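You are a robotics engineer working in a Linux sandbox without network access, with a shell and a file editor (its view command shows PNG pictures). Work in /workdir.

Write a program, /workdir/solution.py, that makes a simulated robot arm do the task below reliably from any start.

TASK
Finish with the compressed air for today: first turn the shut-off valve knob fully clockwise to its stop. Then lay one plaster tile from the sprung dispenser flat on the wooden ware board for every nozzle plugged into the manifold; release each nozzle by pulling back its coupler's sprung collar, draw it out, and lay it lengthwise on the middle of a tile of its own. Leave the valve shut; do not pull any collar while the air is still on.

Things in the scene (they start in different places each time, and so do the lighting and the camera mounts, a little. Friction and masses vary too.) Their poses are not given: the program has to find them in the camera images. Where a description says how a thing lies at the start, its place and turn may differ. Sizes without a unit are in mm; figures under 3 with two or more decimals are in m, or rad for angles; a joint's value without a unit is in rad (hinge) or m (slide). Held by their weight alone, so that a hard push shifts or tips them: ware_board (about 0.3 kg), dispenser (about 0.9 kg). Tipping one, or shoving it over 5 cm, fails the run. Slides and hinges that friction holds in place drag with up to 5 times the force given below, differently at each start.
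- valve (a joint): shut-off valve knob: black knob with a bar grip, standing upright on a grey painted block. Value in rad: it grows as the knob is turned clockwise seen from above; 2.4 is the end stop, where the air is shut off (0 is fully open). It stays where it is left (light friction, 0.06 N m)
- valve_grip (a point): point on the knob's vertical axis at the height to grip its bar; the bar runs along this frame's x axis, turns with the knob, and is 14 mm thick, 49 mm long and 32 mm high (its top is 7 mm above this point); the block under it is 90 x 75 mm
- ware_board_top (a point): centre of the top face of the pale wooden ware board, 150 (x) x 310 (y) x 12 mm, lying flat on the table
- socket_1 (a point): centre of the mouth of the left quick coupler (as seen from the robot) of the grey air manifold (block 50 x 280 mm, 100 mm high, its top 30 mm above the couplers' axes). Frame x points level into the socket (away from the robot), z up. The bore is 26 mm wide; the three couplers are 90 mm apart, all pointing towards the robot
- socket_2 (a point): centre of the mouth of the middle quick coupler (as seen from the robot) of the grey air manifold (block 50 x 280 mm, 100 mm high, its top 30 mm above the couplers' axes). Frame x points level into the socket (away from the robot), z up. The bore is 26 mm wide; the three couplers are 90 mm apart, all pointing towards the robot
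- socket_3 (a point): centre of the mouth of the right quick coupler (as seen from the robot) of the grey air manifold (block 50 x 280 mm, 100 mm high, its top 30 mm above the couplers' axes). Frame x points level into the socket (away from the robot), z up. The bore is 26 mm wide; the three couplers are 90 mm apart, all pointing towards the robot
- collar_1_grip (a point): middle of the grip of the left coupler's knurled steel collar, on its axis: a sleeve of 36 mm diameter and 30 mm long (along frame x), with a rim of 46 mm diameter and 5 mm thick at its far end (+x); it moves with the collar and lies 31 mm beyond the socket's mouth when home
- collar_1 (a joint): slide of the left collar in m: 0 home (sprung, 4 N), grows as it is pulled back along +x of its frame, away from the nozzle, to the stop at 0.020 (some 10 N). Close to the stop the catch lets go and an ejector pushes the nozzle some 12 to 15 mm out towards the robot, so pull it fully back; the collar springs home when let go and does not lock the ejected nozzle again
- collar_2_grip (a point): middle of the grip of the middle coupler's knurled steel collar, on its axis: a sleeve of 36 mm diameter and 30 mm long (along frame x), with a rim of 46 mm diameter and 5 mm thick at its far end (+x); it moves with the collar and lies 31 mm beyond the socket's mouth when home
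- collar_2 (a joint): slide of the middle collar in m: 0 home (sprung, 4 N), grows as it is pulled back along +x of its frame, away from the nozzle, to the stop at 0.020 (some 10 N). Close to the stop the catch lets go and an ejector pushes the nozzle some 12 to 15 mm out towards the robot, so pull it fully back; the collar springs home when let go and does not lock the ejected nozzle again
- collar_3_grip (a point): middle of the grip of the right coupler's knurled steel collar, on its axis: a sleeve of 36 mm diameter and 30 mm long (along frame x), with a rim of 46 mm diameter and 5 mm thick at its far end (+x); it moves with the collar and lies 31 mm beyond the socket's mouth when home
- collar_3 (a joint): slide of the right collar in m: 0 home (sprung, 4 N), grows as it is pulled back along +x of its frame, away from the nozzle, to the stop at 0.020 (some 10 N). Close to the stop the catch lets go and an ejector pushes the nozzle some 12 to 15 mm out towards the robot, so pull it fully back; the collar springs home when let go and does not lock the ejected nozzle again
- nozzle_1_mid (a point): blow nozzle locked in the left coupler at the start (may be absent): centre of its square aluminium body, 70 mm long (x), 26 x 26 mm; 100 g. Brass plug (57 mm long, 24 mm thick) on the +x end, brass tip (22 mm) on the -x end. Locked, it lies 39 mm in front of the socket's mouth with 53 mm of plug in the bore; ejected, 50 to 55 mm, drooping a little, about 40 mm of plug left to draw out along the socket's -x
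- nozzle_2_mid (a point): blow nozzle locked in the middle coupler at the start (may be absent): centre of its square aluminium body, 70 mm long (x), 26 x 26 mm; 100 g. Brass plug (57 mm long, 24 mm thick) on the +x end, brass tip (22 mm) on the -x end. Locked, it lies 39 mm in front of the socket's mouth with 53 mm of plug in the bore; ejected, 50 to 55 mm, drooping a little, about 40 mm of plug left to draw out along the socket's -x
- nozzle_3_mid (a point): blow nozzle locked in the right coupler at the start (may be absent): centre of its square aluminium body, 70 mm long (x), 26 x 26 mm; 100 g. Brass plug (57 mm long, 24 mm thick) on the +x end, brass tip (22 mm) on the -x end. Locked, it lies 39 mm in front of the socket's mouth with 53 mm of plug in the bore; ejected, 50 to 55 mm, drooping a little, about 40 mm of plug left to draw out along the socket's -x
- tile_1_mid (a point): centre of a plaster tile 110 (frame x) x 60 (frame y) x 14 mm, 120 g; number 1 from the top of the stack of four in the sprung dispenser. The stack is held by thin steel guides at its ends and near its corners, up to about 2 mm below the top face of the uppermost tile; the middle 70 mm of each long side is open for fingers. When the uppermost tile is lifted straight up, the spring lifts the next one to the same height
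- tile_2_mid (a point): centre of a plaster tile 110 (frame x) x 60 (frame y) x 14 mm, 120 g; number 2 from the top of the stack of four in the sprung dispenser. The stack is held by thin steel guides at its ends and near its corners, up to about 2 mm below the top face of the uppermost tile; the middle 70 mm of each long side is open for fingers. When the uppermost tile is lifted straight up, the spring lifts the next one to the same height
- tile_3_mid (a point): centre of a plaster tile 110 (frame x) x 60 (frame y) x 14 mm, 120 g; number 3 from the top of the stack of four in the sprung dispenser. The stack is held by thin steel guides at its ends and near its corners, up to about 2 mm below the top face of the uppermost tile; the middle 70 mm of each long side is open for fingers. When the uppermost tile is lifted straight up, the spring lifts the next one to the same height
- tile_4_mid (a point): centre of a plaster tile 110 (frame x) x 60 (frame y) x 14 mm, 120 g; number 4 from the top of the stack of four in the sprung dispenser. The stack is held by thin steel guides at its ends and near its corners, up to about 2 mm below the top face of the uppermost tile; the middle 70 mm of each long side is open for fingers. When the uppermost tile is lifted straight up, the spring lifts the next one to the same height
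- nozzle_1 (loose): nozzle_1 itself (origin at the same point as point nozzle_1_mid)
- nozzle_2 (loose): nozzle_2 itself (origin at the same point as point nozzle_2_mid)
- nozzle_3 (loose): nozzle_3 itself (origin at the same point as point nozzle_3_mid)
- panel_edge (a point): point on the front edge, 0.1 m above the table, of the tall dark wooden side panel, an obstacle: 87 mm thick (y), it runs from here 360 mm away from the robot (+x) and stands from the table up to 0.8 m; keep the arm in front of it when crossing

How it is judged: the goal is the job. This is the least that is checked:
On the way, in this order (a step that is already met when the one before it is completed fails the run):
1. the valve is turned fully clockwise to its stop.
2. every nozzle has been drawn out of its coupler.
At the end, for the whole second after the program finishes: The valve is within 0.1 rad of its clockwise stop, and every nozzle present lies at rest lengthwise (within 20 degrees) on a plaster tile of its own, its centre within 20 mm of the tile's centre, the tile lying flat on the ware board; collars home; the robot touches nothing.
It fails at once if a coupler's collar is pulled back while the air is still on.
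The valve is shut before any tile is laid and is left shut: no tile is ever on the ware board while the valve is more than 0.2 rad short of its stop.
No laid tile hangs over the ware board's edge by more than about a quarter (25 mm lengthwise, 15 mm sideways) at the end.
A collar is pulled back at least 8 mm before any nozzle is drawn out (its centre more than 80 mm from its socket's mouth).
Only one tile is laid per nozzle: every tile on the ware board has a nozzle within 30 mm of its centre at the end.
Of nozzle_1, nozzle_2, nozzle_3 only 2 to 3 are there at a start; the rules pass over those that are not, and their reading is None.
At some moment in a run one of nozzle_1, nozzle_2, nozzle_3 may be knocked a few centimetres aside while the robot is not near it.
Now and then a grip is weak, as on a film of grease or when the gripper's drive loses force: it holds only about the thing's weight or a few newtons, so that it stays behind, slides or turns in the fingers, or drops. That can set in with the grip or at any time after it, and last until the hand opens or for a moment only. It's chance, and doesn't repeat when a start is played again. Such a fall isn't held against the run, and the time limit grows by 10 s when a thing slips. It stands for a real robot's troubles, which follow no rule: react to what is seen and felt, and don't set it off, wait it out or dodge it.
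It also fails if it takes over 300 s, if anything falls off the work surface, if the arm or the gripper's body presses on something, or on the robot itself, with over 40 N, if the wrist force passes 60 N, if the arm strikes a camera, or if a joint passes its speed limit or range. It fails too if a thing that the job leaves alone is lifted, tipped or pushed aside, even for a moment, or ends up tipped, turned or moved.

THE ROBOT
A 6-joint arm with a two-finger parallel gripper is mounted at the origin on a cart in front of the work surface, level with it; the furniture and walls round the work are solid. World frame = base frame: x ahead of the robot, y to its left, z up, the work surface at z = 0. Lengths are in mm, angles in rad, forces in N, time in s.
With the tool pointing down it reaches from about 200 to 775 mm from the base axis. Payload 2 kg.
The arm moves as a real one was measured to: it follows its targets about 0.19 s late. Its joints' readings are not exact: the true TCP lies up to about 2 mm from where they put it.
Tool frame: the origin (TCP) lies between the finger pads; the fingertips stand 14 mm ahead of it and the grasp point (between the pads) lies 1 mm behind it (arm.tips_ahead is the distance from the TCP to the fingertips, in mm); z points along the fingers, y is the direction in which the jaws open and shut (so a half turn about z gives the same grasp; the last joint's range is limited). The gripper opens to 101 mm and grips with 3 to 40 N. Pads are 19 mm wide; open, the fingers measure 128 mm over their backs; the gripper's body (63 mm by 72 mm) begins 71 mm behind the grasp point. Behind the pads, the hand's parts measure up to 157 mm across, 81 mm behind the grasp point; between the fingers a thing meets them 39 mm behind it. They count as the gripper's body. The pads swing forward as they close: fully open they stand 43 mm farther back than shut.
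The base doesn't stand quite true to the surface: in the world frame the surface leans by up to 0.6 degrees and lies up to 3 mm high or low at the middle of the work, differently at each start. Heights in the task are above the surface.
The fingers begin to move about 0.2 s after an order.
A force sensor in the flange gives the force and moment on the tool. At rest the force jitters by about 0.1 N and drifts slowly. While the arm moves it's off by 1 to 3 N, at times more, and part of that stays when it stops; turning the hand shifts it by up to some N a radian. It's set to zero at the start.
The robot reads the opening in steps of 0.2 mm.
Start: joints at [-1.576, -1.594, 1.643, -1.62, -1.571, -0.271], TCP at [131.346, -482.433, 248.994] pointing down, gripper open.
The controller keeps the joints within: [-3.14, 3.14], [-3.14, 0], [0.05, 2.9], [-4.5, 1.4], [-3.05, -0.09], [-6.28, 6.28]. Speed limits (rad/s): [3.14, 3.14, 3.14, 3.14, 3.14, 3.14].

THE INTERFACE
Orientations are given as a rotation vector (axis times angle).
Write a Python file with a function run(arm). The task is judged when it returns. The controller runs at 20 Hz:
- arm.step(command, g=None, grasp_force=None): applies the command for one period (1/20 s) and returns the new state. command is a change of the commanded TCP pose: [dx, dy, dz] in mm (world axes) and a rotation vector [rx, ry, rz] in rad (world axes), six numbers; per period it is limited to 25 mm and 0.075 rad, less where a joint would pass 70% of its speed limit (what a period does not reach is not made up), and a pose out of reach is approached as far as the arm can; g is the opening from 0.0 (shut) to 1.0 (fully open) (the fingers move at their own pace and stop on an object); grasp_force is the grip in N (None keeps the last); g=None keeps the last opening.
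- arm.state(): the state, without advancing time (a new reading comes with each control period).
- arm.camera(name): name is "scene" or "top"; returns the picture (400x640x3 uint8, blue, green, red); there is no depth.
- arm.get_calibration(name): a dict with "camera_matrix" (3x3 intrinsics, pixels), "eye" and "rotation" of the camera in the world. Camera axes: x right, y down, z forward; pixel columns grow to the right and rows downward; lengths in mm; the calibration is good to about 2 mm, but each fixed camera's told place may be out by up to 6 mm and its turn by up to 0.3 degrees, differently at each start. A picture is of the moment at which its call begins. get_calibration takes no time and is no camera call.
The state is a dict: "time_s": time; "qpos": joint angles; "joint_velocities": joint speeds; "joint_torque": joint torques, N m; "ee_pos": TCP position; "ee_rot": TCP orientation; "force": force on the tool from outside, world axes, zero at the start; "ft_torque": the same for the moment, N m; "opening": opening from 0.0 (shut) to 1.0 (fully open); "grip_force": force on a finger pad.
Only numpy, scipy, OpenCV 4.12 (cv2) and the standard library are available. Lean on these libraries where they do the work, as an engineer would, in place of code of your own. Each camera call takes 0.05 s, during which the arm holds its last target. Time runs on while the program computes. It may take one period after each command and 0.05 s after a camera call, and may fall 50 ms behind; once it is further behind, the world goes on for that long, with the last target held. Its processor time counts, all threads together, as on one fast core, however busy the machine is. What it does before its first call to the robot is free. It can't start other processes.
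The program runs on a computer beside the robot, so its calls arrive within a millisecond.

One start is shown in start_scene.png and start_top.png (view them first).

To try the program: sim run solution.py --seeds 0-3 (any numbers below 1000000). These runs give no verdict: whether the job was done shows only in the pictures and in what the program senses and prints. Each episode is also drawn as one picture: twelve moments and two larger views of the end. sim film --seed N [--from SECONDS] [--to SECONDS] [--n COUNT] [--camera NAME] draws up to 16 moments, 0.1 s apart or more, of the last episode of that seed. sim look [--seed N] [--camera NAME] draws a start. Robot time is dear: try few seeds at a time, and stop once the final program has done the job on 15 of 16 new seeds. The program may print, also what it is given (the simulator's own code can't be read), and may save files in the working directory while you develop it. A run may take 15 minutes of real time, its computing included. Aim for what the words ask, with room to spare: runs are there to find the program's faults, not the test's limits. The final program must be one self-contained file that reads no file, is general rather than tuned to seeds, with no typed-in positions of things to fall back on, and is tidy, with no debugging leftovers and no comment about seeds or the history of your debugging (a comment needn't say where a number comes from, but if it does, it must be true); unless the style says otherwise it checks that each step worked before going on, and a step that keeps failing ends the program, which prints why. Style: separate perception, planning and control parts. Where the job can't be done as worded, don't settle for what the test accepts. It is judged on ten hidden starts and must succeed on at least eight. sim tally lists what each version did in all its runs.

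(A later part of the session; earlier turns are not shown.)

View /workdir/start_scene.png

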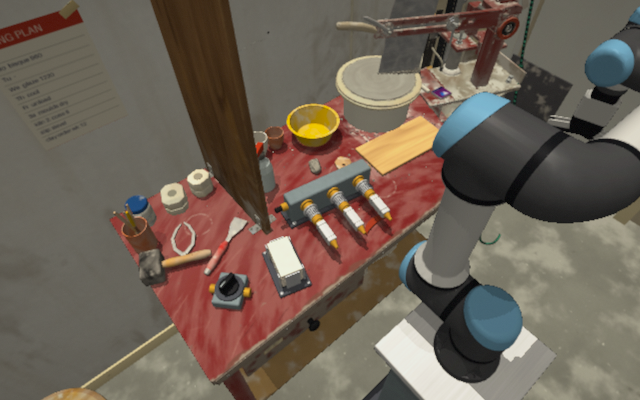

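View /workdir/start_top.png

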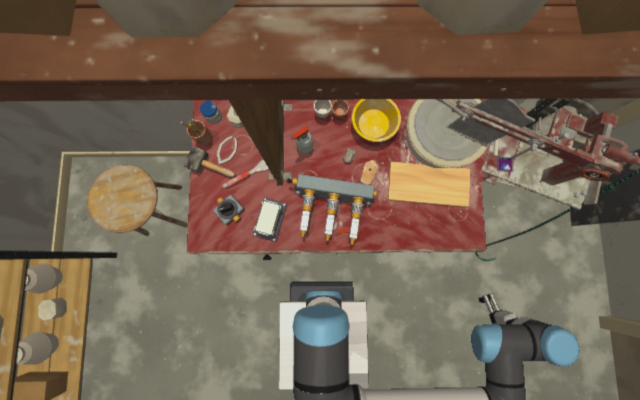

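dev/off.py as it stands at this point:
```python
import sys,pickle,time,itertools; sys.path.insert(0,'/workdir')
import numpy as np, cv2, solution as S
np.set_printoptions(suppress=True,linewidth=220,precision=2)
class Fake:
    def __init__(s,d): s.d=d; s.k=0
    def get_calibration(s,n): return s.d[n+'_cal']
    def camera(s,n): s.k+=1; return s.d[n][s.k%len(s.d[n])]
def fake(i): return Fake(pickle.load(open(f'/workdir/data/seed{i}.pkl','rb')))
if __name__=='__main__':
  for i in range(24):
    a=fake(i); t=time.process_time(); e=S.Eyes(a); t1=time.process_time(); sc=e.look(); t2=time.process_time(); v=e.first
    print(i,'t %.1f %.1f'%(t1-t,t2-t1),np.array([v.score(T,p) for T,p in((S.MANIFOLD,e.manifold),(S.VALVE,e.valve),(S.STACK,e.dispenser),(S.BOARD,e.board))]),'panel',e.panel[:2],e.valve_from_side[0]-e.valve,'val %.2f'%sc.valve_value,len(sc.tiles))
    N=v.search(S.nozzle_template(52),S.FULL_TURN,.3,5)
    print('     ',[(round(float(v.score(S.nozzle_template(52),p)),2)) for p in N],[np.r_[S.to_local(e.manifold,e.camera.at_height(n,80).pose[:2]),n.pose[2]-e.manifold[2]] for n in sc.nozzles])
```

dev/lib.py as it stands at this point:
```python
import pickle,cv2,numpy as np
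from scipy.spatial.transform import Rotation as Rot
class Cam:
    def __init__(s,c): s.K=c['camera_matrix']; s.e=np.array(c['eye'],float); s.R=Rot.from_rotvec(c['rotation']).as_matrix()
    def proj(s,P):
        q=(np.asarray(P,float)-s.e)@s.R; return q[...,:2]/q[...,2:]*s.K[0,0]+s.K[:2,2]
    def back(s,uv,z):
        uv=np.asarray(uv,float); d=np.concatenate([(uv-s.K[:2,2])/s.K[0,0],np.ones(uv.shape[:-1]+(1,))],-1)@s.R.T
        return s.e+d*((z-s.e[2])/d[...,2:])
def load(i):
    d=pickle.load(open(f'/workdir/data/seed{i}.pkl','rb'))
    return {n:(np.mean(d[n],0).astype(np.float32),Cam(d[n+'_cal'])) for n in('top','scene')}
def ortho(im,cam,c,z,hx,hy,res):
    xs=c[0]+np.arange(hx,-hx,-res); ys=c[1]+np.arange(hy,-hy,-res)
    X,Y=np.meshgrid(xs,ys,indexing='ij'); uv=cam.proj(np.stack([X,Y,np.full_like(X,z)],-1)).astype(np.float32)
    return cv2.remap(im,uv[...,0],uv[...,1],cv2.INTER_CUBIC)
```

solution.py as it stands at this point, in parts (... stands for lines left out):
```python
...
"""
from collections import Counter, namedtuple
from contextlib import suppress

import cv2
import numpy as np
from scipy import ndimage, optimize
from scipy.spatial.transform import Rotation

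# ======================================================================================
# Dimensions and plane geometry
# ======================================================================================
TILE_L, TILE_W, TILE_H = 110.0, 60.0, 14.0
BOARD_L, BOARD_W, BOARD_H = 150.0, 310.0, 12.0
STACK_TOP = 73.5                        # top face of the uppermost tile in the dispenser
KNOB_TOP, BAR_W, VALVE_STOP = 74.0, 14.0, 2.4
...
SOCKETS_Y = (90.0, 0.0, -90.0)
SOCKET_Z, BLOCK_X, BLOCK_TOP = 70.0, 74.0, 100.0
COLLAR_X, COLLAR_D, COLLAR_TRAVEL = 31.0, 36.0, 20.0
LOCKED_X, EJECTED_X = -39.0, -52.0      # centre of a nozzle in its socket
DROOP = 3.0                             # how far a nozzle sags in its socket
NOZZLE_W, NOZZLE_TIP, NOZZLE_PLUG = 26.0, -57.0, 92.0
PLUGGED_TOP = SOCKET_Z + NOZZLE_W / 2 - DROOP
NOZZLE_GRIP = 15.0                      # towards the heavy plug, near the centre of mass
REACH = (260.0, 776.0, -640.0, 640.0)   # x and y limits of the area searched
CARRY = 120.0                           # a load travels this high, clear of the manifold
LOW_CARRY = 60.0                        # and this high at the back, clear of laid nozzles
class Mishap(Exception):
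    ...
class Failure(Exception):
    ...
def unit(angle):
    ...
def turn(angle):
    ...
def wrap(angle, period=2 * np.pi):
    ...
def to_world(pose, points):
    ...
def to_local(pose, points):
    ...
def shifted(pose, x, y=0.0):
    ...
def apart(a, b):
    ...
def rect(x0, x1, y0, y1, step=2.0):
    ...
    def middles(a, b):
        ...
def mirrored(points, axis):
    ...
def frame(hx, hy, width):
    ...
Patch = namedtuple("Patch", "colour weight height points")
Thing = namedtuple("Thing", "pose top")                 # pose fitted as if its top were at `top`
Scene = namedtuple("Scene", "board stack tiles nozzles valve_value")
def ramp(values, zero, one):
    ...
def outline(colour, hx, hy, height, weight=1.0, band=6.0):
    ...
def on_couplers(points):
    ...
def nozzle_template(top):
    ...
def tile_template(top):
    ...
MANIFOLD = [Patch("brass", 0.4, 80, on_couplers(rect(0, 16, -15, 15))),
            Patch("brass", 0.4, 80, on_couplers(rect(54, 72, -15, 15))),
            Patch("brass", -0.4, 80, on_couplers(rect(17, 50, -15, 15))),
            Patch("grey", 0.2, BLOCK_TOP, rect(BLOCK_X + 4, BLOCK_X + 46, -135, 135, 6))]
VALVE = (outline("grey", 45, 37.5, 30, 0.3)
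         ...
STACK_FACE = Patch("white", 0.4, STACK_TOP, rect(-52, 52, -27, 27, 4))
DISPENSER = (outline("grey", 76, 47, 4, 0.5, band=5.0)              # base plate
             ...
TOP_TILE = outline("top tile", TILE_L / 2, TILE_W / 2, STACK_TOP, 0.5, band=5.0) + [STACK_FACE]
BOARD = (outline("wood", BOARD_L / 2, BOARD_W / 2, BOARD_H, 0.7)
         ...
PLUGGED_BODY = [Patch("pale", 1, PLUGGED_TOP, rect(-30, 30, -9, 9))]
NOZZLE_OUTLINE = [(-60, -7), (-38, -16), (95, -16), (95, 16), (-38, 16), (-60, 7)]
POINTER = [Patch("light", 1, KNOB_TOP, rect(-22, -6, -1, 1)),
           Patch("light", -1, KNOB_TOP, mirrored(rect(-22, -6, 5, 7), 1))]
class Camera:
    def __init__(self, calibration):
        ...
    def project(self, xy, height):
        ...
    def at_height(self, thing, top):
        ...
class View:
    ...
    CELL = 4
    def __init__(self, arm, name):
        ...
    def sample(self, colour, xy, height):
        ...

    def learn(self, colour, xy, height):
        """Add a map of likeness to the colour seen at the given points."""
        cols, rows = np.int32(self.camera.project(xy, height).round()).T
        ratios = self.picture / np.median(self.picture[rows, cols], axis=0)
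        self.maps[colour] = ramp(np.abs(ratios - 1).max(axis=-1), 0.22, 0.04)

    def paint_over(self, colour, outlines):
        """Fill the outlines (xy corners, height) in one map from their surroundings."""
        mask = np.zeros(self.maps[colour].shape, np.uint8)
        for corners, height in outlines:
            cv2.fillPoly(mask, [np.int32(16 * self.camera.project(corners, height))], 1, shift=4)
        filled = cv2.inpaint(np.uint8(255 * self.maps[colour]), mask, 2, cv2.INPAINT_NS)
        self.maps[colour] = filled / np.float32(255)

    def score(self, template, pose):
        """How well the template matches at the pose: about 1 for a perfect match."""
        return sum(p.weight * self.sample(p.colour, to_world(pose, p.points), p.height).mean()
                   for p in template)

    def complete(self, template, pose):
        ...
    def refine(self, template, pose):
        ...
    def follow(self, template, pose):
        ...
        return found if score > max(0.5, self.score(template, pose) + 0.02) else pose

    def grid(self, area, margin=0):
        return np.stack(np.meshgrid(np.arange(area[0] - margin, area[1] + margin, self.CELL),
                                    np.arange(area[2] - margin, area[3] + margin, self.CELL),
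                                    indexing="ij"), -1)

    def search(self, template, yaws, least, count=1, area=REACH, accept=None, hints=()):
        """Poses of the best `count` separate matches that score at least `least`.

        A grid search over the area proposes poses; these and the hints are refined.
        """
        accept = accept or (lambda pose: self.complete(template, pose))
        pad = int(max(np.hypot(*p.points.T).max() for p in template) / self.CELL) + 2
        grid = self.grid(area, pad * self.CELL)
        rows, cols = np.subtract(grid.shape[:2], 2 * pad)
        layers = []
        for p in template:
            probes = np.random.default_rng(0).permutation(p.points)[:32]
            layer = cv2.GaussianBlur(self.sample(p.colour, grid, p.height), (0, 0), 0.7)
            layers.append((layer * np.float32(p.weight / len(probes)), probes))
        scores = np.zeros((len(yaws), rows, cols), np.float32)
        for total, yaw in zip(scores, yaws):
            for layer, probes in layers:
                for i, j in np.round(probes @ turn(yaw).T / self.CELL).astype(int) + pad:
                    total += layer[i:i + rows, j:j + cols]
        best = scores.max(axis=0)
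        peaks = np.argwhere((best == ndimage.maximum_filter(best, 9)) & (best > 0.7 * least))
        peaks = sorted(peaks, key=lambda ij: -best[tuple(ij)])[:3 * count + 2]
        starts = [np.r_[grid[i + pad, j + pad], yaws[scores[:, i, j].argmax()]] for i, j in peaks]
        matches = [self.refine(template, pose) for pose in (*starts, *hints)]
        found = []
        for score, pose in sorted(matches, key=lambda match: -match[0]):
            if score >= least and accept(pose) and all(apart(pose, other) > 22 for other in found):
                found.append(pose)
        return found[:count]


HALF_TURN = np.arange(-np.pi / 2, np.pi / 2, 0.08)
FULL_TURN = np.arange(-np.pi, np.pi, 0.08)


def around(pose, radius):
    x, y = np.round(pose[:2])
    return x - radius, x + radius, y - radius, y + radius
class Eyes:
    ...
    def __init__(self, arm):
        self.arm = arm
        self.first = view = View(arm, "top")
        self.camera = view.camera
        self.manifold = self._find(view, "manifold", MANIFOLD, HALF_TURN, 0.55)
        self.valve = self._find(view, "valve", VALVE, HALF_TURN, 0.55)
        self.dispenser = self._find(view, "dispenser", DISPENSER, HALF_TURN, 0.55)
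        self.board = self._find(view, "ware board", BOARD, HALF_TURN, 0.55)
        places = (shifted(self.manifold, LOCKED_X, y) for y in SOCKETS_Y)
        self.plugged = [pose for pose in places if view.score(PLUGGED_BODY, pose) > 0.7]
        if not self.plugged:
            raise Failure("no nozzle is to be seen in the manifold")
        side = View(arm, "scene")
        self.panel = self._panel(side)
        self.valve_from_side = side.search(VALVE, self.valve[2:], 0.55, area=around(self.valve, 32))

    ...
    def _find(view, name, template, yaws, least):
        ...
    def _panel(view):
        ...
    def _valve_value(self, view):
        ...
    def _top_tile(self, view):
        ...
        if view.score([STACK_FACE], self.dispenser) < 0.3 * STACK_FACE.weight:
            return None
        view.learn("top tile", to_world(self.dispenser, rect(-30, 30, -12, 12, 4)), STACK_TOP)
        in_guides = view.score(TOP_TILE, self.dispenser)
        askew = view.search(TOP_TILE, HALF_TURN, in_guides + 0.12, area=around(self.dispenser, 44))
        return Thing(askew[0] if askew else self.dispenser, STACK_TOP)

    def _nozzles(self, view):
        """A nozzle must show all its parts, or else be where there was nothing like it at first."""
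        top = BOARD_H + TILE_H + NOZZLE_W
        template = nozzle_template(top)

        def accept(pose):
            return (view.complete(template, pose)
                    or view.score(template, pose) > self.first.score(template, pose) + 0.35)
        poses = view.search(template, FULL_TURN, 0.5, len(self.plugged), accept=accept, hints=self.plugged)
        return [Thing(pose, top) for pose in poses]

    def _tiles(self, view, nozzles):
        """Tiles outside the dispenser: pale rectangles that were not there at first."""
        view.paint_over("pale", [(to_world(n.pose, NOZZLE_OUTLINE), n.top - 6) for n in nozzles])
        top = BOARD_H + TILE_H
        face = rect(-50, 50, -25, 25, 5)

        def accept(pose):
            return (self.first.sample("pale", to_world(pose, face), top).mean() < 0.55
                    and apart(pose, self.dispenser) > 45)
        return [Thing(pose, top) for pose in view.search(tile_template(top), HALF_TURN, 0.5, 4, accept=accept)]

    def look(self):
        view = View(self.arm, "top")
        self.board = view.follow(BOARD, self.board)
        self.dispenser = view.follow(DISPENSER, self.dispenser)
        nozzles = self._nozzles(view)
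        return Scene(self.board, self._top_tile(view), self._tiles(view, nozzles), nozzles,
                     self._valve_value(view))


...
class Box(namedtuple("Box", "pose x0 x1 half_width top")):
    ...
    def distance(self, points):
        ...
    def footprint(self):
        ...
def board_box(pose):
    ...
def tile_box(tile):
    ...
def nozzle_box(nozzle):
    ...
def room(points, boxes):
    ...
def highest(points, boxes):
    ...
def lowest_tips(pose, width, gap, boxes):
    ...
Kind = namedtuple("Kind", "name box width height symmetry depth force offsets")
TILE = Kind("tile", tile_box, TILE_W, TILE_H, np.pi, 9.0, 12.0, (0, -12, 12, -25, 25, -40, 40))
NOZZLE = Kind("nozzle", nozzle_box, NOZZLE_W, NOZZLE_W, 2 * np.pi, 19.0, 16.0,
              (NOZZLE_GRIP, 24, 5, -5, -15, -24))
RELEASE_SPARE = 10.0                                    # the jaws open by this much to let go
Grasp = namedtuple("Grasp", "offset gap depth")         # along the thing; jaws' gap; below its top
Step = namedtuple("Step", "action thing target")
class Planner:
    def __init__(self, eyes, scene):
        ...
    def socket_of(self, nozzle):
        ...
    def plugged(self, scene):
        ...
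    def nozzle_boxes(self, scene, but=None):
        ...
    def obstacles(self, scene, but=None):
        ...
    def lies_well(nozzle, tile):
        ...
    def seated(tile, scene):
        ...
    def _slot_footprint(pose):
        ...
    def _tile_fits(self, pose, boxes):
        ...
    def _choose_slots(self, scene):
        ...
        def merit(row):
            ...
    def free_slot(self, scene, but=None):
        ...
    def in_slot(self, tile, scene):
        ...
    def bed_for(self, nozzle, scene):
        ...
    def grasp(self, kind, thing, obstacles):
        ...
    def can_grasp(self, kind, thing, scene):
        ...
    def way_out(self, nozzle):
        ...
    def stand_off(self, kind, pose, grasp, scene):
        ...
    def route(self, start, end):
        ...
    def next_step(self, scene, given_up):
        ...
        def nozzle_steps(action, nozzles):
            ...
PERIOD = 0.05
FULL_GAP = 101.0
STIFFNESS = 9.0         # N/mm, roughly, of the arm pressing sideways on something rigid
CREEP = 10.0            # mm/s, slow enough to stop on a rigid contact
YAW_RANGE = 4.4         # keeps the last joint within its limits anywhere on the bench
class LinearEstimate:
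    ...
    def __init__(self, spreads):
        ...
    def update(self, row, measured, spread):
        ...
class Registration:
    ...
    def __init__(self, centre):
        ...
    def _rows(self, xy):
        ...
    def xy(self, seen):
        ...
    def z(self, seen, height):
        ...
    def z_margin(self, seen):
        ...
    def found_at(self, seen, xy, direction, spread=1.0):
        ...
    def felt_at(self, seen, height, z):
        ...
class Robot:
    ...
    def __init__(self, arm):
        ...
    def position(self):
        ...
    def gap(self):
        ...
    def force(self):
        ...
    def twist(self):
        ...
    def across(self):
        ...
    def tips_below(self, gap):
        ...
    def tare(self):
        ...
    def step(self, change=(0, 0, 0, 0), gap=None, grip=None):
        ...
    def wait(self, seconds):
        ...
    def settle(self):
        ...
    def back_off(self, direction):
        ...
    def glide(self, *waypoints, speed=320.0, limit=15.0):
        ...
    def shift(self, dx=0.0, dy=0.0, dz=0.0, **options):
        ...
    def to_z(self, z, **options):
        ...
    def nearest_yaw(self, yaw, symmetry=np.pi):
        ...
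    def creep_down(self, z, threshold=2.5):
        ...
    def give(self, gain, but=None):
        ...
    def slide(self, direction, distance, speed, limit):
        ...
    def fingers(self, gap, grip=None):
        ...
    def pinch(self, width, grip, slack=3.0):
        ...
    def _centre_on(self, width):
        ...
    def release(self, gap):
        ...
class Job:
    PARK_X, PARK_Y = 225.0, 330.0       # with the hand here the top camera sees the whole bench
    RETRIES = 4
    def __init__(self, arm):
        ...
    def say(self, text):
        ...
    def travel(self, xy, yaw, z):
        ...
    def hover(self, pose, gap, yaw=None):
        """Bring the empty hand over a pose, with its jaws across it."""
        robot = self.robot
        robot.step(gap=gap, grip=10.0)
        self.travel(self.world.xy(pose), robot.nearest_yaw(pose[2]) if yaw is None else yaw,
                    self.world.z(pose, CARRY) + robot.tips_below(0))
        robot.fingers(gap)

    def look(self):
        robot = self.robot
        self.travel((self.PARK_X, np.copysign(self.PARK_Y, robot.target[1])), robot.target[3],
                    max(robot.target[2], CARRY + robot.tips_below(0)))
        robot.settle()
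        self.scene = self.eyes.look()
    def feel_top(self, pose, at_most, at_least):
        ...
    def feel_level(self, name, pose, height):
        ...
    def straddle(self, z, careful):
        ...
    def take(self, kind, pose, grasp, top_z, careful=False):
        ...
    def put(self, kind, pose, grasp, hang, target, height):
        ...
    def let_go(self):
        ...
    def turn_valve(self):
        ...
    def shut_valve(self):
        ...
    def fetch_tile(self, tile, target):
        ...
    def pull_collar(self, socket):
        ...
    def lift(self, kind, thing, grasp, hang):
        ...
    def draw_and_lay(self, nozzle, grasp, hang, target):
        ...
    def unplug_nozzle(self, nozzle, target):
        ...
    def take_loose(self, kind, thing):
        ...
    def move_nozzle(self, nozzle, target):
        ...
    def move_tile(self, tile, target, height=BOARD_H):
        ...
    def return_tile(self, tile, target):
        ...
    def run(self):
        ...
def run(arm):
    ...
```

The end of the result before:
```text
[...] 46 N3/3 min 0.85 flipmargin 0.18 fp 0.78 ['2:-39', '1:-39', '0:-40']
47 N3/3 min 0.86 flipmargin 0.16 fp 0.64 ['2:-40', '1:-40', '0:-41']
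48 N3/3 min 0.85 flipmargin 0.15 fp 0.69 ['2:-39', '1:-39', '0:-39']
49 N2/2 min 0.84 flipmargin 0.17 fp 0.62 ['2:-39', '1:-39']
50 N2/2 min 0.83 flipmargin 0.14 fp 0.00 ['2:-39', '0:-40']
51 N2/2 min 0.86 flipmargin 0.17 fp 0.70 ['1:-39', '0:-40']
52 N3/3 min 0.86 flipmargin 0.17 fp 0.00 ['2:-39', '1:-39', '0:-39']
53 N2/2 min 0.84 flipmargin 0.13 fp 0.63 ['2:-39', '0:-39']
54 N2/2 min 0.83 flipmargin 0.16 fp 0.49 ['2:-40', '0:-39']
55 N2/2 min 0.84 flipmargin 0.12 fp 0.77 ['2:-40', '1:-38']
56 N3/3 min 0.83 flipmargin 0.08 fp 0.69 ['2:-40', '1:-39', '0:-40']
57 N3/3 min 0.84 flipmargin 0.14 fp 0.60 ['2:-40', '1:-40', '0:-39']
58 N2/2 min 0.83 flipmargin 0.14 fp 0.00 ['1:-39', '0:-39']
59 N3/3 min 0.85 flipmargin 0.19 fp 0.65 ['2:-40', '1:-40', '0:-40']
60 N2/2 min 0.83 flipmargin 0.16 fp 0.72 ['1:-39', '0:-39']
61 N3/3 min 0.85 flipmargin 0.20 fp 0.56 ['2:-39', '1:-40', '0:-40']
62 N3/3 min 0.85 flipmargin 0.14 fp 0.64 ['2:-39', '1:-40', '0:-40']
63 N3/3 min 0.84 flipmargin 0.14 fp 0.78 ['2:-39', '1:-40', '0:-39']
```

```bash
cd /workdir/dev; cat > dbg.py <<'E'
from off import *
from lib import ortho,Cam
class Rep:
    def __init__(s,D): s.D=D; s.k=0
    def get_calibration(s,n): return s.D['cal'][n]
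    def camera(s,n): s.k+=1; return s.D['pics'][s.k-1][2]
T=S.nozzle_template(52)
for f,t in (('740734318517',137),('935658706494',151),('721295785373',138),('93131736292',17),('134429013510',136),('761144094676',151)):
    D=pickle.load(open(f'../data/run_{f}.pkl','rb')); a=Rep(D); e=S.Eyes(a)
    a.k=min(range(0,len(D['pics']),2),key=lambda k:abs(D['pics'][k][1]-t)); v=S.View(a,'top')
    c=v.search(T,S.FULL_TURN,.5,8,accept=lambda p:True); print(f)
    for p in c: print('  ',np.r_[S.to_local(e.manifold,p[:2]),p[2]-e.manifold[2]],'%.2f first %.2f'%(v.score(T,p),e.first.score(T,p)),v.complete(T,p),np.array([v.score([q],p)/q.weight for q in T]))
    if f[0:3]=='740':
        n=e._nozzles(v); e._tiles(v,n); TT=S.tile_template(26)
        for q in n:
            s,p=v.refine(TT,q.pose); print('tile',s,p-q.pose,[v.score([x],p)/x.weight for x in TT])
        cv2.imwrite('/tmp/a.png',np.uint8(np.clip(ortho(v.maps['pale'],Cam(D['cal']['top']),(560,-440),26,130,170,.6),0,1)*255))
E
python3 dbg.py
```

View /tmp/a.png

```text
740734318517
   [  18.15 -290.07   -0.15] 0.86 first 0.26 True [ 1.    0.94  0.45  0.6  -0.    0.8  -0.   -0.  ]
   [  15.27 -392.62   -3.19] 0.74 first 0.25 True [ 1.    0.93  0.31  0.47 -0.    0.62 -0.   -0.  ]
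   [  64.42 -146.17    1.4 ] 0.65 first 0.65 True [ 0.63  0.25  0.87  0.29 -0.    0.73 -0.   -0.  ]
   [ 72.23 -54.28   1.57] 0.64 first 0.64 False [ 0.42  0.08  0.81  0.33 -0.    1.    0.08  0.  ]
   [ 88.21 114.62   1.17] 0.63 first 0.64 False [ 0.7   0.1   0.92  0.06 -0.    0.95  0.1  -0.  ]
   [72.51 45.16 -1.56] 0.62 first 0.62 False [ 0.42  0.08  0.73  0.33 -0.    1.    0.07  0.01]
   [  22.64 -143.38    1.78] 0.61 first 0.62 True [ 0.5   0.38  0.68  0.23 -0.    0.74 -0.   -0.  ]
   [ 264.1  -107.67    0.61] 0.56 first 0.56 False [ 0.    0.01  1.    0.95  0.64  0.94  0.16 -0.  ]
tile 0.4979412257671356 [-4.64  5.37  0.12] [np.float32(0.6292875), np.float32(0.22353429), np.float32(0.71304655)]
tile 0.42476481199264526 [-4.97  6.48 -0.04] [np.float32(0.5258876), np.float32(0.21761167), np.float32(0.69657207)]
935658706494
   [ -83.92 -293.5    -0.07] 1.04 first 0.33 True [ 0.99  0.89  0.85  0.84 -0.    0.96  0.02 -0.  ]
   [ -92.17 -247.05    0.07] 1.01 first 0.34 True [ 1.    0.94  0.76  0.83 -0.    0.88 -0.    0.  ]
   [ -86.46 -269.64    0.45] 0.89 first 0.33 True [0.91 0.9  0.5  0.77 0.05 0.89 0.04 0.  ]
   [ -88.09 -222.99   -0.34] 0.80 first 0.34 True [ 0.86  0.73  0.57  0.75  0.05  0.71 -0.   -0.  ]
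   [ -48.79 -341.47    1.26] 0.78 first 0.33 True [ 0.91  0.67  0.94  0.3   0.22  0.75 -0.   -0.  ]
   [-142.57 -207.2    -1.47] 0.67 first 0.35 True [ 0.35  0.64  0.65  0.24 -0.    0.82 -0.   -0.  ]
   [ 90.32 114.59   1.17] 0.63 first 0.63 False [ 0.68  0.16  0.91  0.07 -0.    0.9   0.1  -0.  ]
   [-101.45 -347.43    2.06] 0.62 first 0.34 False [ 0.93  0.76  0.    0.24 -0.    0.8  -0.   -0.  ]
721295785373
   [-91.66 -86.59   0.34] 1.05 first 0.07 True [ 1.    0.9   0.88  0.85 -0.    0.96  0.03 -0.  ]
   [ -81.23 -348.28   -3.04] 0.99 first 0.34 True [ 1.    0.93  0.77  0.83 -0.    0.83 -0.   -0.  ]
   [ -90.76 -323.56   -2.6 ] 0.82 first 0.35 True [ 0.87  0.7   0.58  0.74  0.05  0.76 -0.   -0.  ]
   [ 90.24 114.86   1.17] 0.63 first 0.63 False [ 0.68  0.15  0.91  0.07 -0.    0.91  0.1  -0.  ]
   [ -75.73 -237.96   -2.96] 0.61 first 0.34 False [ 0.99  0.93  0.    0.   -0.    0.76 -0.   -0.  ]
   [-110.41 -240.99   -2.09] 0.61 first 0.35 False [ 0.97  0.89  0.    0.   -0.    0.8  -0.   -0.  ]
   [ 73.41 -52.81   1.57] 0.59 first 0.59 False [ 0.12  0.03  0.86  0.41 -0.    1.    0.14 -0.  ]
   [74.45 40.86  1.57] 0.59 first 0.59 False [ 0.16  0.03  0.85  0.4  -0.    1.    0.17  0.01]
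93131736292
   [-36.28 -94.87  -0.  ] 0.86 first 0.86 True [ 1.    0.99  0.6   0.25  0.    0.89  0.04 -0.  ]
   [-35.11  89.19   0.02] 0.84 first 0.84 True [ 1.    0.98  0.57  0.22  0.02  0.87  0.   -0.  ]
   [-35.95  -3.28   0.  ] 0.83 first 0.82 True [1.   0.99 0.49 0.24 0.   0.88 0.03 0.  ]
   [119.01 -87.79  -3.  ] 0.77 first 0.77 True [ 0.77  0.48  0.93  0.21  0.04  0.88  0.   -0.  ]
   [  30.24 -108.19    0.35] 0.76 first 0.75 True [ 0.65  0.51  0.9   0.22  0.02  0.89 -0.   -0.  ]
   [212.06 -88.    -0.34] 0.71 first 0.71 True [ 0.13  0.38  0.86  0.99  0.5   0.95  0.   -0.  ]
   [207.16 -55.4    0.55] 0.66 first 0.66 False [ 0.08  0.28  1.    0.99  0.76  0.94  0.   -0.  ]
   [ 30.32 -20.5    0.44] 0.64 first 0.64 True [ 0.42  0.31  0.81  0.26  0.02  0.83 -0.   -0.  ]
134429013510
   [ -82.75 -317.96   -0.11] 0.97 first 0.31 True [ 1.    0.92  0.72  0.83 -0.    0.82 -0.   -0.  ]
   [ -72.79 -234.83   -0.1 ] 0.95 first 0.32 True [ 1.    0.96  0.59  0.78 -0.    0.86 -0.    0.  ]
   [ -63.53 -152.51   -0.07] 0.95 first 0.32 True [ 1.    0.92  0.63  0.78 -0.    0.85 -0.    0.  ]
   [ -72.87 -294.31   -0.54] 0.78 first 0.31 True [ 0.88  0.6   0.66  0.72  0.05  0.66 -0.   -0.  ]
   [ -55.59 -129.21   -0.49] 0.78 first 0.27 True [ 0.82  0.66  0.59  0.71  0.01  0.67 -0.   -0.  ]
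   [ 117.32 -100.56    2.99] 0.78 first 0.78 True [ 0.8   0.42  0.94  0.22  0.03  0.93  0.01 -0.  ]
   [-123.73 -271.12   -1.72] 0.72 first 0.31 False [ 0.62  0.65  0.84  0.02 -0.    0.91  0.12 -0.  ]
   [  62.68 -154.81   -3.1 ] 0.71 first 0.41 True [ 0.66  0.35  0.6   0.77 -0.    0.74 -0.   -0.  ]
761144094676
   [ -42.9  -171.01   -2.8 ] 0.95 first 0.33 True [ 1.    0.94  0.69  0.7  -0.    0.83 -0.   -0.  ]
   [-74.05 -85.91  -2.82] 0.94 first 0.36 True [ 1.    0.94  0.73  0.77 -0.    0.74 -0.    0.  ]
   [ -13.68 -255.59    3.44] 0.92 first 0.33 True [ 1.    0.92  0.57  0.75 -0.    0.83 -0.   -0.  ]
   [-87.58 -66.49  -2.41] 0.77 first 0.32 True [ 0.83  0.68  0.62  0.65  0.04  0.65 -0.   -0.  ]
   [ -74.12 -108.48    3.05] 0.77 first 0.26 True [ 0.69  0.64  0.73  0.63  0.04  0.7  -0.    0.02]
   [ -29.9  -234.18   -2.4 ] 0.75 first 0.33 True [ 0.86  0.62  0.56  0.63  0.03  0.67 -0.   -0.  ]
   [ -60.31 -150.48   -2.34] 0.73 first 0.32 True [ 0.82  0.59  0.63  0.56  0.04  0.7  -0.    0.03]
   [-103.15 -142.8     1.97] 0.70 first 0.33 True [ 0.56  0.7   0.98  0.2   0.13  0.94  0.47 -0.  ]
```

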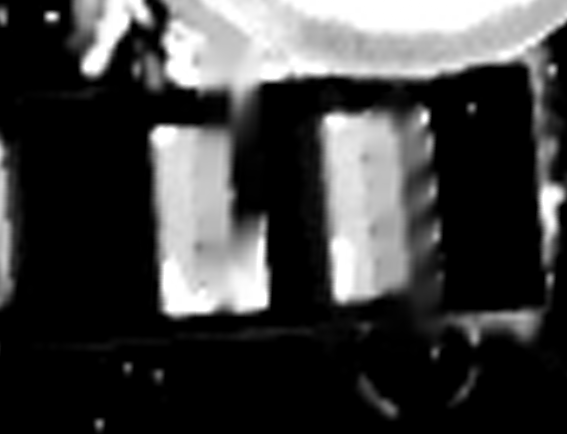

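```bash
cd /workdir && python3 - <<'E'
s=open('solution.py').read()
def rep(a,b,new):
    global s
    i=s.index(a); j=s.index(b,i); s=s[:i]+new+s[j:]
rep("    def paint_over(","    def score(",'''    def paint_over(self, colour, outlines, earlier):
        """Fill the outlines (xy corners, height) in one map with what may lie beneath:
        their surroundings, or what an earlier map shows there."""
        mask = np.zeros(self.maps[colour].shape, np.uint8)
        for corners, height in outlines:
            cv2.fillPoly(mask, [np.int32(16 * self.camera.project(corners, height))], 1, shift=4)
        filled = cv2.inpaint(np.uint8(255 * self.maps[colour]), mask, 2, cv2.INPAINT_NS)
        self.maps[colour] = np.maximum(filled / np.float32(255), mask * earlier)

''')
rep("        peaks = sorted(peaks,","HALF_TURN = ",'''        peaks = sorted(peaks, key=lambda ij: -best[tuple(ij)])[:4 * count + 2]
        starts = [np.r_[grid[i + pad, j + pad], yaws[scores[:, i, j].argmax()]] for i, j in peaks]
        matches = [self.refine(template, pose) for pose in (*starts, *hints)]
        parts = [p.points.mean(axis=0) for p in template if p.weight > 0]
        found = []
        for score, pose in sorted(matches, key=lambda match: -match[0]):
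            shares_part = any(cdist(to_world(pose, parts), to_world(other, parts)).min() < 21 for other in found)
            if score >= least and not shares_part and self.complete(template, pose) and accept(pose):
                found.append(pose)
        return found[:count]


''')
s=s.replace("area=REACH, accept=None, hints=()):","area=REACH, accept=lambda pose: True, hints=()):")
s=s.replace("        accept = accept or (lambda pose: self.complete(template, pose))\n","")
s=s.replace("from scipy.spatial.transform","from scipy.spatial.distance import cdist\nfrom scipy.spatial.transform")
rep("    def _nozzles(","    def look(self):",'''    def _nozzles(self, view):
        """A nozzle is still at its socket, or else where there was nothing like it at first."""
        top = BOARD_H + TILE_H + NOZZLE_W
        template = nozzle_template(top)

        def accept(pose):
            return (any(apart(pose, place) < 40 for place in self.plugged)
                    or view.score(template, pose) > self.first.score(template, pose) + 0.2)
        poses = view.search(template, FULL_TURN, 0.55, len(self.plugged), accept=accept, hints=self.plugged)
        return [Thing(pose, top) for pose in poses]

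    def _tiles(self, view, nozzles):
        """Tiles outside the dispenser: pale rectangles that were not there at first."""
        view.paint_over("pale", [(to_world(n.pose, NOZZLE_OUTLINE), n.top - 6) for n in nozzles], self.pale)
        self.pale = view.maps["pale"]
        top = BOARD_H + TILE_H
        face = rect(-50, 50, -25, 25, 5)

        def accept(pose):
            return (self.first.sample("pale", to_world(pose, face), top).mean() < 0.55
                    and apart(pose, self.dispenser) > 45)
        return [Thing(pose, top) for pose in view.search(tile_template(top), HALF_TURN, 0.5, 4, accept=accept)]

''')
s=s.replace('''        side = View(arm, "scene")
''','''        self.pale = np.zeros_like(view.maps["pale"])    # as last seen, without the nozzles
        side = View(arm, "scene")
''')
open('solution.py','w').write(s)
E
cd dev; sed -i 's/acc=lambda p: .*/acc=lambda p: any(S.apart(p,q)<40 for q in e.plugged) or v.score(T,p)>e.first.score(T,p)+.2/' margins.py
OMP_NUM_THREADS=1 python3 margins.py ../data/run_*.pkl | cut -c1-170;  OMP_NUM_THREADS=1 python3 margins.py s | awk '{print $1,$2,$4,$6,$8}' | paste - - - -
```

```text
../data/run_134429013510.pkl
  18 N3/3 min 0.84 flipmargin 0.13 fp 0.00 T [] fp 0.00 fetch tile
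  37 N3/3 min 0.84 flipmargin 0.13 fp 0.00 T [0.8] fp 0.00 unplug nozzle
  52 N3/3 min 0.83 flipmargin 0.11 fp 0.00 T [0.82 0.8 ] fp 0.48 unplug nozzle
  67 N3/3 min 0.84 flipmargin 0.12 fp 0.00 T [0.83 0.82 0.8 ] fp 0.48 unplug nozzle
  93 N3/3 min 0.85 flipmargin 0.14 fp 0.00 T [0.83 0.82 0.79] fp 0.48 [ -13.  -101.3    0. ] unplug nozzle
 114 N3/3 min 0.89 flipmargin 0.22 fp 0.00 T [0.83 0.81 0.79] fp 0.48 [ -13.  -101.3    0. ] [-12.  -17.8   0. ] unplug nozzle
 136 N3/3 min 0.95 flipmargin 0.40 fp 0.00 T [0.82 0.81 0.79] fp 0.47 [ -13.  -101.4    0. ] [-12.1 -17.7   0. ] [-11.7  65.2   0. ] None
../data/run_148207524497.pkl
  18 N2/2 min 0.87 flipmargin 0.16 fp 0.00 T [] fp 0.00 fetch tile
  34 N2/2 min 0.87 flipmargin 0.16 fp 0.00 T [0.79] fp 0.00 fetch tile
  49 N2/2 min 0.87 flipmargin 0.16 fp 0.00 T [0.8  0.79] fp 0.00 unplug nozzle
  69 N2/2 min 0.88 flipmargin 0.17 fp 0.00 T [0.8  0.79] fp 0.00 unplug nozzle
  84 N2/2 min 0.87 flipmargin 0.16 fp 0.00 T [0.8  0.78] fp 0.00 [ -1.9 -55.2   0. ] unplug nozzle
 107 N2/2 min 0.97 flipmargin 0.44 fp 0.00 T [0.79 0.78] fp 0.00 [ -1.9 -55.2   0. ] [-5.6 48.   0. ] None
../data/run_235575011108.pkl
  18 N3/3 min 0.84 flipmargin 0.17 fp 0.00 T [] fp 0.00 fetch tile
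  36 N3/3 min 0.83 flipmargin 0.16 fp 0.00 T [0.8] fp 0.00 fetch tile
  51 N3/3 min 0.83 flipmargin 0.16 fp 0.00 T [0.81 0.8 ] fp 0.00 fetch tile
  66 N3/3 min 0.83 flipmargin 0.16 fp 0.00 T [0.81 0.81 0.79] fp 0.00 unplug nozzle
  90 N3/3 min 0.83 flipmargin 0.17 fp 0.00 T [0.82 0.81 0.78] fp 0.00 [  -2.6 -105.3    0. ] unplug nozzle
 108 N3/3 min 0.83 flipmargin 0.17 fp 0.00 T [0.81 0.81 0.78] fp 0.00 [  -2.5 -105.2    0. ] unplug nozzle
 122 N3/3 min 0.83 flipmargin 0.17 fp 0.00 T [0.82 0.8  0.78] fp 0.00 [ 0.3 -1.7  0. ] [  -2.5 -105.2    0. ] unplug nozzle
 144 N3/3 min 0.93 flipmargin 0.41 fp 0.00 T [0.8  0.8  0.78] fp 0.00 [ 0.4 -1.6  0. ] [  -2.5 -105.3    0. ] [ -3.6 100.7   0. ] None
../data/run_29919644680.pkl
  17 N2/2 min 0.84 flipmargin 0.13 fp 0.00 T [] fp 0.00 fetch tile
  36 N2/2 min 0.84 flipmargin 0.13 fp 0.00 T [0.78] fp 0.44 fetch tile
  52 N2/2 min 0.84 flipmargin 0.10 fp 0.00 T [0.81 0.78] fp 0.47 unplug nozzle
  68 N2/2 min 0.88 flipmargin 0.20 fp 0.00 T [0.81 0.78] fp 0.47 unplug nozzle
  87 N2/2 min 0.87 flipmargin 0.20 fp 0.00 T [0.79 0.7 ] fp 0.47 [-6.2  1.3 -0.1] move nozzle
 109 N2/2 min 0.87 flipmargin 0.20 fp 0.00 T [0.8  0.79] fp 0.49 [-5.5 50.6  0. ] unplug nozzle
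 128 N2/2 min 0.97 flipmargin 0.42 fp 0.00 T [0.79 0.78] fp 0.47 [-162.2   47.3   -0.2] [-3.2 68.  -0.7] move nozzle
 150 N2/2 min 0.96 flipmargin 0.38 fp 0.00 T [0.79 0.79] fp 0.49 [-162.3   47.3   -0.2] [-5.7 50.9  0. ] move nozzle
 165 N2/2 min 0.97 flipmargin 0.40 fp 0.00 T [0.79 0.79] fp 0.49 [-162.    46.2   -0.2] [-5.8 50.8  0. ] move nozzle
 180 N2/2 min 0.98 flipmargin 0.41 fp 0.00 T [0.79 0.78] fp 0.49 [-161.9   45.7   -0.2] [-6.1 50.6  0. ] move nozzle
 207 N2/2 min 0.98 flipmargin 0.44 fp 0.00 T [0.79 0.77] fp 0.49 [-6.  50.6  0. ] [-19.5 -41.8   0. ] move nozzle
 228 N2/2 min 0.93 flipmargin 0.40 fp 0.00 T [0.79 0.77] fp 0.49 [-6.  50.6  0. ] [ -4.9 -49.3   0. ] None
../data/run_721295785373.pkl
  18 N2/2 min 0.87 flipmargin 0.16 fp 0.00 T [] fp 0.00 fetch tile
  31 N2/2 min 0.87 flipmargin 0.16 fp 0.00 T [0.71] fp 0.00 fetch tile
  55 N2/2 min 0.87 flipmargin 0.16 fp 0.00 T [0.8  0.71] fp 0.00 fetch tile
  78 N2/2 min 0.87 flipmargin 0.17 fp 0.00 T [0.8  0.8  0.71] fp 0.00 unplug nozzle
 105 N2/2 min 0.88 flipmargin 0.18 fp 0.00 T [0.8  0.8  0.71] fp 0.00 [  1.9 210.5   0.2] unplug nozzle
 138 N2/2 min 0.99 flipmargin 0.47 fp 0.00 T [0.8  0.77 0.71] fp 0.00 [  1.9 210.5   0.2] [-10.9 -51.1  -3.1] move nozzle
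 161 N2/2 min 0.99 flipmargin 0.48 fp 0.00 T [0.77 0.77 0.71] fp 0.00 [-12.6  48.8  -3.1] [-10.9 -51.   -3.1] None
 162 N2/2 min 0.99 flipmargin 0.48 fp 0.00 T [0.77 0.77 0.71] fp 0.00 [-12.6  48.8  -3.1] [-10.9 -51.1  -3.1] None
../data/run_740734318517.pkl
  18 N2/2 min 0.86 flipmargin 0.17 fp 0.00 T [] fp 0.00 fetch tile
  38 N2/2 min 0.86 flipmargin 0.17 fp 0.00 T [0.71] fp 0.00 fetch tile
  56 N2/2 min 0.86 flipmargin 0.17 fp 0.00 T [0.73 0.7 ] fp 0.39 unplug nozzle
  86 N2/2 min 0.73 flipmargin 0.20 fp 0.00 T [0.73 0.68] fp 0.39 [ -0.5 -60.5  -3.1] unplug nozzle
 111 N2/2 min 0.86 flipmargin 0.20 fp 0.00 T [0.7  0.69] fp 0.43 [-3.4 42.4 -0.1] unplug nozzle
 137 N2/2 min 0.74 flipmargin 0.22 fp 0.00 T [0.69 0.68] fp 0.43 [-3.4 42.7 -0.1] [ -0.5 -59.8  -3.1] None
 139 N2/2 min 0.74 flipmargin 0.21 fp 0.00 T [0.69 0.68] fp 0.43 [-3.4 42.4 -0.1] [ -0.6 -59.8  -3.1] None
 140 N2/2 min 0.73 flipmargin 0.21 fp 0.00 T [0.69 0.68] fp 0.00 [-3.3 42.4 -0.1] [ -0.5 -59.8  -3.1] None
 141 N2/2 min 0.74 flipmargin 0.22 fp 0.00 T [0.69 0.68] fp 0.43 [-3.5 42.7 -0.1] [ -0.6 -59.8  -3.1] None
 142 N2/2 min 0.73 flipmargin 0.21 fp 0.00 T [0.69 0.68] fp 0.43 [-3.3 42.4 -0.1] [ -0.6 -59.9  -3.1] None
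../data/run_761144094676.pkl
  18 N3/3 min 0.86 flipmargin 0.15 fp 0.00 T [] fp 0.00 fetch tile
  37 N3/3 min 0.86 flipmargin 0.15 fp 0.00 T [0.84] fp 0.00 fetch tile
  53 N3/3 min 0.86 flipmargin 0.15 fp 0.00 T [0.83 0.8 ] fp 0.43 unplug nozzle
  83 N3/3 min 0.86 flipmargin 0.15 fp 0.00 T [0.81 0.8 ] fp 0.42 [  -2.2 -115.3    3.1] fetch tile
 100 N3/3 min 0.86 flipmargin 0.15 fp 0.62 T [0.86 0.81 0.81] fp 0.43 [  -2.  -115.5    3.1] unplug nozzle
 125 N3/3 min 0.87 flipmargin 0.21 fp 0.62 T [0.86 0.8  0.79] fp 0.43 [ -2.5 -25.8  -3.1] [  -2.  -115.5    3.1] unplug nozzle
 151 N3/3 min 0.92 flipmargin 0.40 fp 0.00 T [0.83 0.8  0.79] fp 0.43 [ -2.5 -26.   -3.1] [-4.7 64.6 -3.1] [  -2.  -115.5    3.1] None
 152 N3/3 min 0.92 flipmargin 0.40 fp 0.00 T [0.83 0.8  0.79] fp 0.42 [ -2.5 -26.1  -3.1] [-4.7 64.6 -3.1] [  -2.1 -115.4    3.1] None
../data/run_771576757599.pkl
  17 N2/2 min 0.84 flipmargin 0.13 fp 0.00 T [] fp 0.00 fetch tile
  29 N2/2 min 0.84 flipmargin 0.13 fp 0.00 T [] fp 0.00 fetch tile
  48 N2/2 min 0.84 flipmargin 0.10 fp 0.00 T [0.76] fp 0.00 move tile
  71 N2/2 min 0.83 flipmargin 0.10 fp 0.00 T [0.78] fp 0.43 fetch tile
  94 N2/2 min 0.84 flipmargin 0.10 fp 0.00 T [0.8  0.78] fp 0.47 unplug nozzle
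 122 N2/2 min 0.87 flipmargin 0.20 fp 0.00 T [0.8  0.78] fp 0.47 [-115.9  113.     1.3] move nozzle
 145 N2/2 min 0.88 flipmargin 0.21 fp 0.00 T [0.78 0.77] fp 0.47 [-6.5 48.8  3.1] unplug nozzle
 177 N2/2 min 0.95 flipmargin 0.43 fp 0.00 T [0.77 0.75] fp 0.47 [ -1.8 -53.2   3.1] [-6.5 48.8  3.1] None
 178 N2/2 min 0.95 flipmargin 0.43 fp 0.00 T [0.77 0.75] fp 0.47 [ -1.8 -53.2   3.1] [-6.6 48.8  3.1] None
../data/run_793944347495.pkl
  20 N2/2 min 0.84 flipmargin 0.20 fp 0.00 T [] fp 0.00 fetch tile
  38 N2/2 min 0.84 flipmargin 0.19 fp 0.00 T [0.84] fp 0.00 fetch tile
  52 N2/2 min 0.84 flipmargin 0.18 fp 0.00 T [0.84 0.84] fp 0.00 unplug nozzle
  78 N2/2 min 0.86 flipmargin 0.20 fp 0.00 T [0.84 0.83] fp 0.00 [ -2.1 -45.3   0. ] unplug nozzle
 100 N2/2 min 0.92 flipmargin 0.40 fp 0.00 T [0.83 0.82] fp 0.00 [-2.9 55.1  0. ] [ -2.2 -45.3   0. ] None
../data/run_834565968520.pkl
  18 N2/2 min 0.86 flipmargin 0.17 fp 0.00 T [] fp 0.00 fetch tile
  28 N2/2 min 0.86 flipmargin 0.17 fp 0.00 T [] fp 0.00 fetch tile
  35 N2/2 min 0.86 flipmargin 0.19 fp 0.00 T [] fp 0.00 fetch tile
  42 N2/2 min 0.86 flipmargin 0.19 fp 0.00 T [] fp 0.00 fetch tile
  58 N2/2 min 0.86 flipmargin 0.19 fp 0.00 T [0.7] fp 0.00 fetch tile
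  69 N2/2 min 0.86 flipmargin 0.17 fp 0.00 T [0.73 0.71] fp 0.42 move tile
 100 N2/2 min 0.86 flipmargin 0.17 fp 0.00 T [0.73 0.69] fp 0.44 unplug nozzle
 139 N2/2 min 0.74 flipmargin 0.20 fp 0.00 T [0.73 0.66] fp 0.38 [ 14.9 -61.1  -3.2] move nozzle
 171 N1/2 min 0.79 flipmargin 0.26 fp 0.00 T [0.71 0.59] fp 0.37 [  2.3 -72.   -3.2] move nozzle
 196 N2/2 min 0.69 flipmargin 0.07 fp 0.00 T [0.72 0.63] fp 0.52 [   5.7 -119.6   -3.2] [ 18.4 -43.   -3. ] move nozzle
 213 N2/2 min 0.76 flipmargin 0.21 fp 0.00 T [0.68 0.51] fp 0.55 [26.4 13.8 -2.2] [   6.6 -130.8   -3.1] move nozzle
../data/run_864821291860.pkl
  20 N2/2 min 0.89 flipmargin 0.17 fp 0.00 T [] fp 0.00 fetch tile
  39 N2/2 min 0.89 flipmargin 0.17 fp 0.00 T [0.81] fp 0.00 fetch tile
  55 N2/2 min 0.89 flipmargin 0.19 fp 0.00 T [0.81 0.8 ] fp 0.00 unplug nozzle
  83 N2/2 min 0.90 flipmargin 0.23 fp 0.00 T [0.8  0.78] fp 0.00 [-40.9 -49.8  -0. ] move nozzle
 102 N2/2 min 0.90 flipmargin 0.23 fp 0.00 T [0.81 0.79] fp 0.00 [-7.3 52.6 -0. ] unplug nozzle
 126 N2/2 min 1.00 flipmargin 0.46 fp 0.00 T [0.8  0.79] fp 0.00 [ -6.3 -49.7   0. ] [-7.3 52.5 -0. ] None
../data/run_93131736292.pkl
  17 N3/3 min 0.83 flipmargin 0.09 fp 0.00 T [] fp 0.00 fetch tile
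  34 N3/3 min 0.83 flipmargin 0.08 fp 0.00 T [0.78] fp 0.00 move tile
  47 N3/3 min 0.83 flipmargin 0.08 fp 0.00 T [0.78 0.77] fp 0.48 move tile
  71 N3/3 min 0.83 flipmargin 0.09 fp 0.00 T [0.8  0.77] fp 0.48 [ -17.1 -117.5   -0. ] move tile
  84 N3/3 min 0.83 flipmargin 0.09 fp 0.60 T [0.8  0.8  0.77] fp 0.48 [ -17.2 -117.5   -0. ] move tile
 105 N3/3 min 0.84 flipmargin 0.12 fp 0.61 T [0.8  0.77 0.77] fp 0.48 [ -17.1 -117.5   -0. ] [-15.7 -34.5   0. ] move tile
 125 N3/3 min 0.97 flipmargin 0.42 fp 0.00 T [0.81 0.77 0.76] fp 0.48 [ -17.1 -117.4   -0. ] [-15.8 -34.5   0. ] [-15.9  49.1   0. ] None
../data/run_935658706494.pkl
  18 N2/2 min 0.87 flipmargin 0.16 fp 0.00 T [] fp 0.00 fetch tile
  37 N2/2 min 0.87 flipmargin 0.16 fp 0.00 T [0.81] fp 0.00 fetch tile
  54 N2/2 min 0.87 flipmargin 0.16 fp 0.00 T [0.81 0.81] fp 0.00 unplug nozzle
  81 N2/2 min 0.87 flipmargin 0.18 fp 0.00 T [0.74 0.71] fp 0.00 [-48.1   6.4  -0.1] move nozzle
 100 N2/2 min 0.87 flipmargin 0.18 fp 0.00 T [0.81 0.78] fp 0.00 [-12.7  50.7  -0. ] unplug nozzle
 115 N2/2 min 0.95 flipmargin 0.36 fp 0.00 T [0.81 0.78] fp 0.00 [-12.7  50.6  -0. ] unplug nozzle
 128 N2/2 min 0.95 flipmargin 0.36 fp 0.00 T [0.81 0.78] fp 0.00 [-12.7  50.7  -0. ] unplug nozzle
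 151 N2/2 min 1.01 flipmargin 0.38 fp 0.00 T [0.73 0.72] fp 0.00 [-8.7  3.7 -0.2] [-12.8  50.7  -0. ] move nozzle
 172 N2/2 min 1.01 flipmargin 0.51 fp 0.00 T [0.8  0.78] fp 0.00 [-11.9 -52.6   0. ] [-12.7  50.7  -0. ] None
0 N3/3 0.87 0.15 0.00	1 N2/2 0.84 0.19 0.00	2 N2/2 0.87 0.16 0.00	3 N2/2 0.84 0.13 0.00
4 N2/2 0.87 0.14 0.00	5 N3/3 0.87 0.14 0.00	6 N3/3 0.84 0.17 0.00	7 N2/2 0.88 0.18 0.00
8 N2/2 0.84 0.12 0.00	9 N3/3 0.84 0.13 0.00	10 N2/2 0.86 0.15 0.00	11 N3/3 0.86 0.15 0.00
12 N3/3 0.86 0.16 0.00	13 N2/2 0.84 0.16 0.00	14 N2/2 0.89 0.17 0.00	15 N2/2 0.86 0.18 0.00
16 N2/2 0.87 0.16 0.00	17 N2/2 0.85 0.17 0.00	18 N2/2 0.87 0.17 0.00	19 N3/3 0.86 0.17 0.00
20 N2/2 0.86 0.19 0.00	21 N3/3 0.84 0.11 0.00	22 N3/3 0.86 0.13 0.00	23 N3/3 0.82 0.08 0.00
24 N3/3 0.82 0.12 0.00	25 N2/2 0.87 0.21 0.00	26 N2/2 0.87 0.20 0.00	27 N2/2 0.86 0.15 0.00
28 N3/3 0.83 0.14 0.00	29 N2/2 0.89 0.17 0.00	30 N2/2 0.82 0.15 0.00	31 N3/3 0.84 0.16 0.00
32 N2/2 0.85 0.17 0.00	33 N3/3 0.86 0.18 0.00	34 N3/3 0.84 0.18 0.00	35 N3/3 0.82 0.16 0.00
36 N2/2 0.85 0.17 0.00	37 N2/2 0.85 0.17 0.00	38 N3/3 0.86 0.15 0.00	39 N3/3 0.84 0.12 0.00
40 N2/2 0.86 0.17 0.00	41 N2/2 0.79 0.14 0.00	42 N3/3 0.83 0.17 0.00	43 N2/2 0.82 0.14 0.00
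44 N2/2 0.84 0.17 0.00	45 N3/3 0.84 0.18 0.00	46 N3/3 0.85 0.18 0.00	47 N3/3 0.86 0.16 0.00
48 N3/3 0.85 0.15 0.00	49 N2/2 0.84 0.17 0.00	50 N2/2 0.83 0.14 0.00	51 N2/2 0.86 0.17 0.00
52 N3/3 0.86 0.17 0.00	53 N2/2 0.84 0.13 0.00	54 N2/2 0.83 0.16 0.00	55 N2/2 0.84 0.12 0.00
56 N3/3 0.83 0.08 0.00	57 N3/3 0.84 0.14 0.00	58 N2/2 0.83 0.14 0.00	59 N3/3 0.85 0.19 0.00
60 N2/2 0.83 0.16 0.00	61 N3/3 0.85 0.20 0.00	62 N3/3 0.85 0.14 0.00	63 N3/3 0.84 0.14 0.00
```

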